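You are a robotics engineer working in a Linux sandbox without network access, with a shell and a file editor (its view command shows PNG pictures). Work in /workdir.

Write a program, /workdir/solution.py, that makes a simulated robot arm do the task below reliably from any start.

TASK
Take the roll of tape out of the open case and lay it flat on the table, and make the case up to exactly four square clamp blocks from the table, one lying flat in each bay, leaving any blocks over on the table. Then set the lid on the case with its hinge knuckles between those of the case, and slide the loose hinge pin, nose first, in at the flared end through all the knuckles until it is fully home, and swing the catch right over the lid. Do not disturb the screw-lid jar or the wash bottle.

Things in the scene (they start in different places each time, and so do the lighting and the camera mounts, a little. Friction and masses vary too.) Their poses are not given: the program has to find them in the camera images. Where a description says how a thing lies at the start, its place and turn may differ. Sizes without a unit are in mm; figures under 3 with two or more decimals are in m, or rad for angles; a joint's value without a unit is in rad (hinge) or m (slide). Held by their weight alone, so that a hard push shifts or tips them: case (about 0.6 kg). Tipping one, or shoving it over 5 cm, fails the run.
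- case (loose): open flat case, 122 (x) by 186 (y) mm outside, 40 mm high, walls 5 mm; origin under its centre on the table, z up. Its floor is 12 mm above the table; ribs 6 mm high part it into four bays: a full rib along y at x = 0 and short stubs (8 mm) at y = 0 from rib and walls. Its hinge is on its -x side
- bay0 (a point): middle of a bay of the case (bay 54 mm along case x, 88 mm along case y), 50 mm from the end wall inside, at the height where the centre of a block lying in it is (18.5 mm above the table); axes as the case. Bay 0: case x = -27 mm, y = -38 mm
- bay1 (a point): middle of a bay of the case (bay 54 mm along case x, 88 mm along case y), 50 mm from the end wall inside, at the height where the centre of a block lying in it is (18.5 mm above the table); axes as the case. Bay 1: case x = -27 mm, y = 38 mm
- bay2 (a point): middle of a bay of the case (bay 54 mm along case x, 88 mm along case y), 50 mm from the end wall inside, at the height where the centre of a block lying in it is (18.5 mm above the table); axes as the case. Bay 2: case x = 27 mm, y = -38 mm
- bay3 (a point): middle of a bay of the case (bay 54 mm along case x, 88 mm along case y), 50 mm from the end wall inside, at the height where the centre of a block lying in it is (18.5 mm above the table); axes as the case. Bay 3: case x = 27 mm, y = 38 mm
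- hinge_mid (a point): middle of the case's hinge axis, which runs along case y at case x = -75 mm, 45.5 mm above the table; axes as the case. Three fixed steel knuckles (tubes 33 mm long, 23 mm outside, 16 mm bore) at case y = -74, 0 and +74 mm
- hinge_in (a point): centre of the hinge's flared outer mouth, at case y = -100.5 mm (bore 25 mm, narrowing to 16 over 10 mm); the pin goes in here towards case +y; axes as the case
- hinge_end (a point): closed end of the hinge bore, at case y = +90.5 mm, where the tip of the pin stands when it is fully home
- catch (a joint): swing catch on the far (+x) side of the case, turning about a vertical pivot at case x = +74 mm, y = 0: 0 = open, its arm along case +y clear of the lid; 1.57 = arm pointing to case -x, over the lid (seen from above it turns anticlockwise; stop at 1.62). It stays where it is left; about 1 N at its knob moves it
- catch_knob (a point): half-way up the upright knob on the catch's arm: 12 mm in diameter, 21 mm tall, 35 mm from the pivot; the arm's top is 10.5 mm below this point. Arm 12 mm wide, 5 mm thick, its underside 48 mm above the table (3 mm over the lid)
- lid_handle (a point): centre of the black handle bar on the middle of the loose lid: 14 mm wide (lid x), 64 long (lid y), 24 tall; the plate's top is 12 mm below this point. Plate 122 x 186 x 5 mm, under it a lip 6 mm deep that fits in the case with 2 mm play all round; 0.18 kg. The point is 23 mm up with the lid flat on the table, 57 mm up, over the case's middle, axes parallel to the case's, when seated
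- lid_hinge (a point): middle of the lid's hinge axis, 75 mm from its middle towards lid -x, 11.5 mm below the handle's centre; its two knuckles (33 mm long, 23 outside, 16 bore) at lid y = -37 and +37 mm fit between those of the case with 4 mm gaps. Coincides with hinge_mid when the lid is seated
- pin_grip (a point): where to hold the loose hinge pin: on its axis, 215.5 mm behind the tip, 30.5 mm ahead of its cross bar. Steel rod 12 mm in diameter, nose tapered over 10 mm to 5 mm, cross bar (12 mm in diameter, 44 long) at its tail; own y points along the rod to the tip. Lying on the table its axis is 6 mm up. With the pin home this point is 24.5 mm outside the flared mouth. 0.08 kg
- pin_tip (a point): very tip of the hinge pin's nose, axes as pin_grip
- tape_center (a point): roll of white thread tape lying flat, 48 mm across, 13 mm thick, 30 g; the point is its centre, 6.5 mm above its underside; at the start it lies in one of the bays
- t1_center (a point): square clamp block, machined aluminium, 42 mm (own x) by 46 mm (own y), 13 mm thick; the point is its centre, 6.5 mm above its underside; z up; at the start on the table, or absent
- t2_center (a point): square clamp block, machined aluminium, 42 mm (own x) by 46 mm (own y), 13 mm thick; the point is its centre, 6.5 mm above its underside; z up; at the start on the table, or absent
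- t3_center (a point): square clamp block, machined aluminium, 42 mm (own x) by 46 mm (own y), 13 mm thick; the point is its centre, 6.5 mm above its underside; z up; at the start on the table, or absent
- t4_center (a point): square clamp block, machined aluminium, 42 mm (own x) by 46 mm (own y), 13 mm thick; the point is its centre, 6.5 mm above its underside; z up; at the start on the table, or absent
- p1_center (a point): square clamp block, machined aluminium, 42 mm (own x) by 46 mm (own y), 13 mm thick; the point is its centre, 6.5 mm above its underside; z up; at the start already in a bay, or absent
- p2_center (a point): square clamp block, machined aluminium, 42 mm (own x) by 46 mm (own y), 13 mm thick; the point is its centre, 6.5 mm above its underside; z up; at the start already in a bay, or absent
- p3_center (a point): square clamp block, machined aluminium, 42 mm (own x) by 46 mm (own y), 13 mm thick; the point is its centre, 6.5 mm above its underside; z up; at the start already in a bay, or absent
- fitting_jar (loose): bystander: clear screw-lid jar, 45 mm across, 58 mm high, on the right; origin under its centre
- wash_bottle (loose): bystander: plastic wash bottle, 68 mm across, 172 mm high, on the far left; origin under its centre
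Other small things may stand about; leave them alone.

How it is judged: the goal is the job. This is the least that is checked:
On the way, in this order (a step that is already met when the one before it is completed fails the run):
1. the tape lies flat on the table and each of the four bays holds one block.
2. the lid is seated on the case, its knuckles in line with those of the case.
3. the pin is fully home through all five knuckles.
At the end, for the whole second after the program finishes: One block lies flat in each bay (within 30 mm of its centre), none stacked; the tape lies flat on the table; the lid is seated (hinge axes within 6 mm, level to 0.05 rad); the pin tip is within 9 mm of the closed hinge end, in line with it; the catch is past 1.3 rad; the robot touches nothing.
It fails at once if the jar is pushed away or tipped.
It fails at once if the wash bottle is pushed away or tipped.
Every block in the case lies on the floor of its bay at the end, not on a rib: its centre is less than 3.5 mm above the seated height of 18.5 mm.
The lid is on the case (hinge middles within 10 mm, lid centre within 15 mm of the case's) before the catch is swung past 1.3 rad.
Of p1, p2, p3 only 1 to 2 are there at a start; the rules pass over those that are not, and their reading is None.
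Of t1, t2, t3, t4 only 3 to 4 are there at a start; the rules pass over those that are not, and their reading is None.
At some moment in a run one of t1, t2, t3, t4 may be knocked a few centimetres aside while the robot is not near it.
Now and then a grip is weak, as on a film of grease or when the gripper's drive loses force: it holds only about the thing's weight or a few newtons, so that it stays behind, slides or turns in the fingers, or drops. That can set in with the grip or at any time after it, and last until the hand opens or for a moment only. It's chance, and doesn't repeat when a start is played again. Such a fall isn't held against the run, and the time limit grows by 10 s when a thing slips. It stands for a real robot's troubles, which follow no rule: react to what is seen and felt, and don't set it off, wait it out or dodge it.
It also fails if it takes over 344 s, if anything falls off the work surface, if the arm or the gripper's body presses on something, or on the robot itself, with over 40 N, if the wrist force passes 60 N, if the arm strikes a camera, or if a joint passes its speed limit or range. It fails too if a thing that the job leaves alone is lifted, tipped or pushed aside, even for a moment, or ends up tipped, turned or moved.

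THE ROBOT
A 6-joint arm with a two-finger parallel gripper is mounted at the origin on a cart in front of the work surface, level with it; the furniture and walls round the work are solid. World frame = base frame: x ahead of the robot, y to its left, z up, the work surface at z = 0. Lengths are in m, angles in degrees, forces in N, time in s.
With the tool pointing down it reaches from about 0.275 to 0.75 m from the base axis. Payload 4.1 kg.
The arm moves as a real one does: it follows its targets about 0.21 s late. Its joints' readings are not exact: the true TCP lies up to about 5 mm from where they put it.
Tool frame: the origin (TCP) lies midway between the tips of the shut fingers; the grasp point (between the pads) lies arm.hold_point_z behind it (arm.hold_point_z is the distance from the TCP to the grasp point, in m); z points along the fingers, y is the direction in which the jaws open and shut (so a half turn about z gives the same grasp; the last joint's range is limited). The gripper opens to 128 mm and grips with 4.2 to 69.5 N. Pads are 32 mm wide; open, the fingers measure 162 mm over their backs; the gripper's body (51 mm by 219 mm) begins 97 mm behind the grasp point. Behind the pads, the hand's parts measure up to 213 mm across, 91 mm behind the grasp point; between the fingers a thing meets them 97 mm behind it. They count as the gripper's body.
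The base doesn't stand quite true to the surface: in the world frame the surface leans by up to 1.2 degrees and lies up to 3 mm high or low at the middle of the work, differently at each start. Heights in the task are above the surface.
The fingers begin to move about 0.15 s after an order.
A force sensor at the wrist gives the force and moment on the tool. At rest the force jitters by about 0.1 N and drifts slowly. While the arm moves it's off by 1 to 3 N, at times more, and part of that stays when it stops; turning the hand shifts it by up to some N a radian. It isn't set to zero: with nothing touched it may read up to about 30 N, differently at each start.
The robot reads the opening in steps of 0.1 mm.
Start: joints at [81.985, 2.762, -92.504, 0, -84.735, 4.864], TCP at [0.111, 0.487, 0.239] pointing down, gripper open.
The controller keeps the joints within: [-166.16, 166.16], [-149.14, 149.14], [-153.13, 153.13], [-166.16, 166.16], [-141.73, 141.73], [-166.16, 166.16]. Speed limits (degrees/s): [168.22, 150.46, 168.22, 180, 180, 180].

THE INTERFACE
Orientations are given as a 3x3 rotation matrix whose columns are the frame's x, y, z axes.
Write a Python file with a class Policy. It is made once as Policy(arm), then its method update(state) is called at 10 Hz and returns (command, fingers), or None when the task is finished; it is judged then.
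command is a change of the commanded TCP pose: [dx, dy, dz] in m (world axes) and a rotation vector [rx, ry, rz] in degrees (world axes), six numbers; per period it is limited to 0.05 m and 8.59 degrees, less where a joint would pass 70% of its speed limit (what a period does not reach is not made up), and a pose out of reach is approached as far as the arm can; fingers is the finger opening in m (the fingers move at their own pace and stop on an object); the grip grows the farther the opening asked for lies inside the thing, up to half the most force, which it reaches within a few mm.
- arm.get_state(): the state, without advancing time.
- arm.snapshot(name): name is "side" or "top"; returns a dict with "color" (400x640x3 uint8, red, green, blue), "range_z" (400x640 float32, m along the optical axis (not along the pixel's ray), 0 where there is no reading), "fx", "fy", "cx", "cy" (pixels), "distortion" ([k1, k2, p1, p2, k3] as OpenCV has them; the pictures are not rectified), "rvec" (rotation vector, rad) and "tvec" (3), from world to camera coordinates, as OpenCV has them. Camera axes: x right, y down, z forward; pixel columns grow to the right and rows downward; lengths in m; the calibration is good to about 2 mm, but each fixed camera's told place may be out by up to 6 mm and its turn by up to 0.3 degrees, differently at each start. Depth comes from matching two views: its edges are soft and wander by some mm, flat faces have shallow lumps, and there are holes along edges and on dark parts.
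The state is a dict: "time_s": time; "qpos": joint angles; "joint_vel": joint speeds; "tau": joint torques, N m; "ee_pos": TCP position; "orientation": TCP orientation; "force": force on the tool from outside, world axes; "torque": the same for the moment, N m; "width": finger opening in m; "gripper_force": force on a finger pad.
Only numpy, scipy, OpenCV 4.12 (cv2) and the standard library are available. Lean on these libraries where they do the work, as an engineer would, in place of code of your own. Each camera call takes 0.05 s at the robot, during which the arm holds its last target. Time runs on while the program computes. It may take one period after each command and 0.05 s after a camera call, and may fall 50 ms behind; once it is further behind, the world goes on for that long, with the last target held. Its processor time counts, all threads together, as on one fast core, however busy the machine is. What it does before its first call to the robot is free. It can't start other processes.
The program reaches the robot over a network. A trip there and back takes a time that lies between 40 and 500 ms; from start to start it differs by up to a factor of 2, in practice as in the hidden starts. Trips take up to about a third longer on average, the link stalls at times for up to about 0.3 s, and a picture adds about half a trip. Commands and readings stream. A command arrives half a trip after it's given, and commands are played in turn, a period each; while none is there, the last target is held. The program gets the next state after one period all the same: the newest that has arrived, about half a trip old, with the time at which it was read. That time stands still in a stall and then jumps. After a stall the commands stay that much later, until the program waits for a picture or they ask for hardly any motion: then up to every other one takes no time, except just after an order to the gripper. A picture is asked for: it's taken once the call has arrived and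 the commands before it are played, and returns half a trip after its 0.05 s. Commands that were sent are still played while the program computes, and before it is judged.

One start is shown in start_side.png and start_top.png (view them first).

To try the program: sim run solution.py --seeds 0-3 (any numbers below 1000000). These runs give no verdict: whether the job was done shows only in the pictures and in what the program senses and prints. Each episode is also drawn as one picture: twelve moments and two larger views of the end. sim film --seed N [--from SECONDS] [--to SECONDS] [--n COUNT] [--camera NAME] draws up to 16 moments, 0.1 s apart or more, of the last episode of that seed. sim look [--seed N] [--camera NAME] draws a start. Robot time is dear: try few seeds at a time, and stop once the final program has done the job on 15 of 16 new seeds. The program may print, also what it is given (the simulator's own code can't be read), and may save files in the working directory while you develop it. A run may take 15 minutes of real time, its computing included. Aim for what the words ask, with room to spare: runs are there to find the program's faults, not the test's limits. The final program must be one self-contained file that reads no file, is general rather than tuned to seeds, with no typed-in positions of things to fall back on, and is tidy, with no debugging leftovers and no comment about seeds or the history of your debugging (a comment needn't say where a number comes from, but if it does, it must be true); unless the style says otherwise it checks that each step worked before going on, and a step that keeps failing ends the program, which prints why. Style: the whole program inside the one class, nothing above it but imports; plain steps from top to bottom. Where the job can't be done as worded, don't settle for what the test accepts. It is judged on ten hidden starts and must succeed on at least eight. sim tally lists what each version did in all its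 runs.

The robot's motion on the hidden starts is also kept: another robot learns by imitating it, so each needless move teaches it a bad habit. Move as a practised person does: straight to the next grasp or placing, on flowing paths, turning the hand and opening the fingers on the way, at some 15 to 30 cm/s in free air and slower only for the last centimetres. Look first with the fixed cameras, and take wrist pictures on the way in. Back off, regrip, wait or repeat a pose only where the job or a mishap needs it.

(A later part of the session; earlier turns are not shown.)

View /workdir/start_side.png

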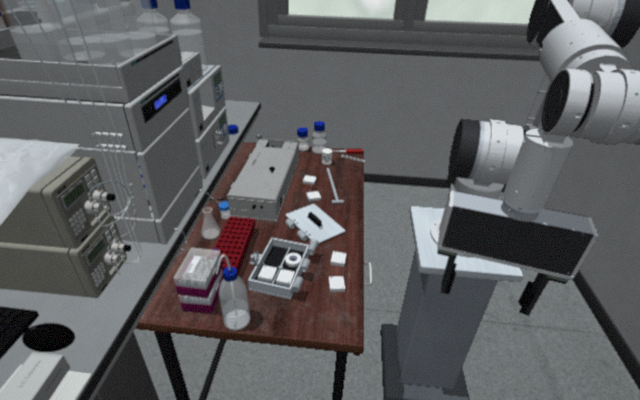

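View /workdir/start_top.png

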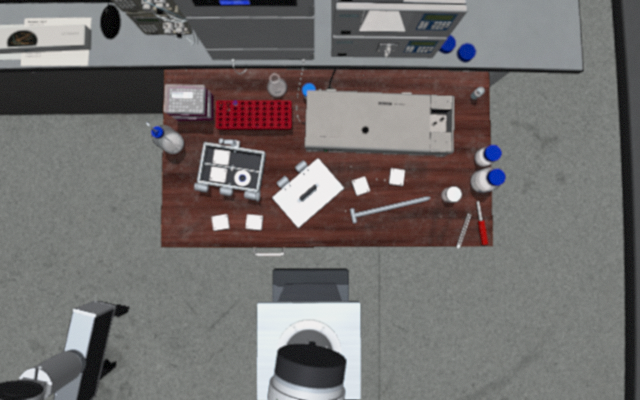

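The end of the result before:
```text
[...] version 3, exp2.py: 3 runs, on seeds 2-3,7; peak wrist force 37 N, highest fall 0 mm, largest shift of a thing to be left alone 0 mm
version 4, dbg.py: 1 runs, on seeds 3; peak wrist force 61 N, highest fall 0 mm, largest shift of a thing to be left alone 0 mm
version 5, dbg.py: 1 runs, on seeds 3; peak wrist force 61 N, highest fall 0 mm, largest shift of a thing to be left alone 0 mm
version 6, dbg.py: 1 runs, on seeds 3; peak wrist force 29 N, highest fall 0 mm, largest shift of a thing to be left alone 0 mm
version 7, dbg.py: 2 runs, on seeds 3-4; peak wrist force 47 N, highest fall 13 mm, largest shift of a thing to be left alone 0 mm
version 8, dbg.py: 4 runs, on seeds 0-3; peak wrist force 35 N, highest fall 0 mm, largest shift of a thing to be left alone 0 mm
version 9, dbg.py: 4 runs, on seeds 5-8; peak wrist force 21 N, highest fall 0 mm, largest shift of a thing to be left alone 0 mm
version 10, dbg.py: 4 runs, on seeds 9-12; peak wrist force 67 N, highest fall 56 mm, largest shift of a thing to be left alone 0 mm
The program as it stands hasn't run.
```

```bash
cd /workdir && ls data | head -80; cat ld.py; python3 - <<'P'
from ld import load
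import glob,re,numpy as np
for f in sorted(glob.glob('data/r[0-9]*.pkl')):
    n=re.findall(r'r(\d+)',f)[0]
    try: d=load(n)
    except Exception as e: print(n,e); continue
    seg=[];cur=None
    for st,sent,op,held,f0 in d['log']:
        if held:
            if cur is None: cur=[held,[]]; seg.append(cur)
            cur[1].append((st['time_s'],op,st['width']*1e3,st['gripper_force']))
        else: cur=None
    out=[]
    for h,a in seg:
        a=np.array(a); m=a[:,1]==a[0,1]
        if a[m,3].min()<25: out.append('%s t%.1f-%.1f F %.1f min %.1f'%(h,a[0,0],a[-1,0],a[0,3],a[m,3].min()))
    print(n,len(seg),out)
P
```

```text
exp1.pkl
exp2_0.0037.pkl
exp2_0.0132.pkl
exp2_0.0357.pkl
r0.pkl
r0.txt
r1.pkl
r1.txt
r10.pkl
r10.txt
r11.pkl
r11.txt
r12.pkl
r12.txt
r2.pkl
r2.txt
r3.pkl
r3.txt
r4.pkl
r4.txt
r5.pkl
r5.txt
r6.pkl
r6.txt
r7.pkl
r7.txt
r8.pkl
r8.txt
r9.pkl
r9.txt
r9003.pkl
r9004.pkl
r9100.pkl
r9101.pkl
r9102.pkl
r9103.pkl
r9211.pkl
r9212.pkl
r929.pkl
s0.pkl
s1.pkl
s10.pkl
s11.pkl
s2.pkl
s3.pkl
s4.pkl
s5.pkl
s6.pkl
s7.pkl
s8.pkl
s9.pkl
import pickle,collections
import numpy as np
def fix(x):
    r=x[1]
    if r['color'].shape[0]<400: r['color']=np.pad(r['color'],((100,70),(0,120),(0,0))); r['range_z']=np.pad(r['range_z'].astype('f4')/1e4,((100,70),(0,120)))
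    return x
def load(n):
    d=collections.defaultdict(list); f=open(f'/workdir/data/r{n}.pkl','rb')
    try:
        while 1: k,x=pickle.load(f); d[k].append(fix(x) if k=='pics' else x)
    except (EOFError,pickle.UnpicklingError): return d
0 10 ['tape t7.2-10.7 F 0.0 min 0.0', 'block t13.7-16.9 F 0.0 min 0.0', 'block t21.4-25.0 F 0.0 min 0.0', 'lid t28.4-35.8 F 0.0 min 0.0', 'pin t43.1-52.5 F 0.0 min 0.0', 'catch t56.5-59.5 F 0.0 min 0.0', 'catch t66.4-69.4 F 0.0 min 0.0', 'catch t76.4-79.4 F 0.0 min 0.0', 'catch t86.4-89.4 F 0.0 min 0.0', 'catch t96.5-99.4 F 0.0 min 0.0']
1 11 ['tape t7.2-10.7 F 0.0 min 0.0', 'block t14.6-17.8 F 0.0 min 0.0', 'block t22.5-26.7 F 0.0 min 0.0', 'block t32.6-38.3 F 0.0 min 0.0', 'lid t43.0-51.4 F 0.0 min 0.0', 'pin t58.4-69.9 F 0.0 min 0.0', 'catch t74.0-77.1 F 0.0 min 0.0', 'catch t84.4-87.4 F 0.0 min 0.0', 'catch t94.7-98.0 F 0.0 min 0.0', 'catch t105.1-108.2 F 0.0 min 0.0', 'catch t115.4-118.3 F 0.0 min 0.0']
10 1 ['tape t6.8-9.8 F 0.0 min 0.0']
11 2 ['tape t6.9-9.9 F 0.0 min 0.0', 'tape t18.2-21.2 F 1.0 min 1.0']
12 8 ['tape t6.9-10.5 F 0.0 min 0.0', 'block t17.3-19.1 F 0.0 min 0.0', 'block t25.3-28.4 F 0.0 min 0.0', 'block t32.9-37.0 F 0.0 min 0.0', 'block t43.6-47.5 F 0.0 min 0.0', 'lid t51.5-56.1 F 0.0 min 0.0', 'lid t63.2-64.7 F 0.0 min 0.0', 'lid t71.0-71.0 F 0.0 min 0.0']
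2 10 ['tape t6.5-9.4 F 0.0 min 0.0', 'block t12.3-15.3 F 0.0 min 0.0', 'block t19.0-22.6 F 0.0 min 0.0', 'lid t26.0-32.1 F 0.0 min 0.0', 'pin t39.6-48.8 F 0.0 min 0.0', 'catch t52.6-54.6 F 0.0 min 0.0', 'catch t61.4-63.7 F 0.0 min 0.0', 'catch t70.8-73.2 F 0.0 min 0.0', 'catch t80.0-82.5 F 0.0 min 0.0', 'catch t89.2-91.3 F 0.0 min 0.0']
3 8 ['tape t6.5-9.6 F 0.0 min 0.0', 'block t12.3-15.2 F 0.0 min 0.0', 'block t18.7-21.6 F 0.0 min 0.0', 'block t25.6-30.0 F 0.0 min 0.0', 'lid t34.1-40.2 F 0.0 min 0.0', 'pin t47.0-55.9 F 0.0 min 0.0', 'catch t59.6-62.2 F 0.0 min 0.0', 'catch t69.0-71.3 F 0.0 min 0.0']
4 11 ['tape t6.0-9.5 F 0.0 min 0.0', 'block t13.3-16.4 F 0.0 min 0.0', 'block t21.6-26.5 F 0.0 min 0.0', 'lid t30.1-49.7 F 0.0 min 0.0', 'pin t56.4-65.2 F 0.0 min 0.0', 'pin t79.5-88.5 F 0.0 min 0.0', 'lid t98.9-101.3 F 0.0 min 0.0', 'lid t107.3-109.7 F 0.2 min 0.2', 'lid t115.8-118.2 F 4.4 min 4.4', 'lid t124.3-126.7 F 3.6 min 3.6', 'lid t132.7-135.1 F 3.9 min 3.9']
5 7 ['tape t7.9-10.8 F 0.0 min 0.0', 'block t14.0-17.2 F 0.0 min 0.0', 'block t20.6-23.8 F 0.0 min 0.0', 'block t28.5-32.7 F 0.0 min 0.0', 'lid t36.8-43.7 F 0.0 min 0.0', 'pin t50.4-61.7 F 0.0 min 0.0', 'catch t65.6-68.9 F 0.0 min 0.0']
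6 7 ['tape t7.0-10.1 F 0.0 min 0.0', 'block t14.4-17.6 F 0.0 min 0.0', 'block t25.5-29.2 F 0.0 min 0.0', 'block t34.0-39.1 F 0.0 min 0.0', 'lid t43.6-51.6 F 0.0 min 0.0', 'pin t58.6-67.8 F 0.0 min 0.0', 'catch t71.5-75.0 F 0.0 min 0.0']
7 6 ['tape t6.9-9.9 F 0.0 min 0.0', 'block t12.7-15.9 F 0.0 min 0.0', 'block t19.6-23.0 F 0.0 min 0.0', 'lid t26.7-33.3 F 0.0 min 0.0', 'pin t40.4-49.6 F 0.0 min 0.0', 'catch t54.0-58.2 F 0.0 min 0.0']
8 7 ['tape t6.7-9.6 F 0.0 min 0.0', 'block t12.3-15.5 F 0.0 min 0.0', 'block t18.9-22.0 F 0.0 min 0.0', 'block t25.8-29.9 F 0.0 min 0.0', 'lid t34.2-40.5 F 0.0 min 0.0', 'pin t47.4-56.2 F 0.0 min 0.0', 'catch t59.5-62.7 F 0.0 min 0.0']
9 2 ['tape t6.0-8.8 F 0.0 min 0.0', 'block t14.8-17.1 F 0.0 min 0.0']
9003 12 ['tape t5.9-9.0 F 0.0 min 0.0', 'block t11.7-14.7 F 0.0 min 0.0', 'block t18.0-20.9 F 0.0 min 0.0', 'block t24.9-29.1 F 0.0 min 0.0', 'lid t32.9-39.3 F 0.0 min 0.0', 'pin t68.4-77.9 F 0.0 min 0.0', 'lid t88.9-91.6 F 1.8 min 1.8', 'lid t97.9-100.5 F 0.0 min 0.0', 'lid t106.9-109.5 F 4.9 min 4.9', 'lid t115.8-118.5 F 0.0 min 0.0', 'lid t124.9-127.5 F 0.0 min 0.0']
9004 11 ['tape t6.0-9.5 F 0.0 min 0.0', 'block t13.3-16.4 F 0.0 min 0.0', 'block t21.6-26.5 F 0.0 min 0.0', 'lid t30.1-49.7 F 0.0 min 0.0', 'pin t56.4-65.2 F 0.0 min 0.0', 'pin t79.5-88.5 F 0.0 min 0.0', 'lid t98.9-101.3 F 0.0 min 0.0', 'lid t107.3-109.7 F 0.2 min 0.2', 'lid t115.8-118.2 F 4.4 min 4.4', 'lid t124.3-126.7 F 3.6 min 3.6', 'lid t132.7-135.1 F 3.9 min 3.9']
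9100 10 ['tape t7.2-10.7 F 0.0 min 0.0', 'block t13.7-16.9 F 0.0 min 0.0', 'block t21.4-25.0 F 0.0 min 0.0', 'lid t28.4-35.8 F 0.0 min 0.0', 'pin t43.1-52.5 F 0.0 min 0.0', 'catch t56.5-59.5 F 0.0 min 0.0', 'catch t66.4-69.4 F 0.0 min 0.0', 'catch t76.4-79.4 F 0.0 min 0.0', 'catch t86.4-89.4 F 0.0 min 0.0', 'catch t96.5-99.4 F 0.0 min 0.0']
9101 11 ['tape t7.2-10.7 F 0.0 min 0.0', 'block t14.6-17.8 F 0.0 min 0.0', 'block t22.5-26.7 F 0.0 min 0.0', 'block t32.6-38.3 F 0.0 min 0.0', 'lid t43.0-51.4 F 0.0 min 0.0', 'pin t58.4-69.9 F 0.0 min 0.0', 'catch t74.0-77.1 F 0.0 min 0.0', 'catch t84.4-87.4 F 0.0 min 0.0', 'catch t94.7-98.0 F 0.0 min 0.0', 'catch t105.1-108.2 F 0.0 min 0.0', 'catch t115.4-118.3 F 0.0 min 0.0']
9102 10 ['tape t6.5-9.4 F 0.0 min 0.0', 'block t12.3-15.3 F 0.0 min 0.0', 'block t19.0-22.6 F 0.0 min 0.0', 'lid t26.0-32.1 F 0.0 min 0.0', 'pin t39.6-48.8 F 0.0 min 0.0', 'catch t52.6-54.6 F 0.0 min 0.0', 'catch t61.4-63.7 F 0.0 min 0.0', 'catch t70.8-73.2 F 0.0 min 0.0', 'catch t80.0-82.5 F 0.0 min 0.0', 'catch t89.2-91.3 F 0.0 min 0.0']
9103 8 ['tape t6.5-9.6 F 0.0 min 0.0', 'block t12.3-15.2 F 0.0 min 0.0', 'block t18.7-21.6 F 0.0 min 0.0', 'block t25.6-30.0 F 0.0 min 0.0', 'lid t34.1-40.2 F 0.0 min 0.0', 'pin t47.0-55.9 F 0.0 min 0.0', 'catch t59.6-62.2 F 0.0 min 0.0', 'catch t69.0-71.3 F 0.0 min 0.0']
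9211 2 ['tape t6.9-9.9 F 0.0 min 0.0', 'tape t18.2-21.2 F 1.0 min 1.0']
9212 8 ['tape t6.9-10.5 F 0.0 min 0.0', 'block t17.3-19.1 F 0.0 min 0.0', 'block t25.3-28.4 F 0.0 min 0.0', 'block t32.9-37.0 F 0.0 min 0.0', 'block t43.6-47.5 F 0.0 min 0.0', 'lid t51.5-56.1 F 0.0 min 0.0', 'lid t63.2-64.7 F 0.0 min 0.0', 'lid t71.0-71.0 F 0.0 min 0.0']
929 2 ['tape t6.0-8.8 F 0.0 min 0.0', 'block t14.8-17.1 F 0.0 min 0.0']
```

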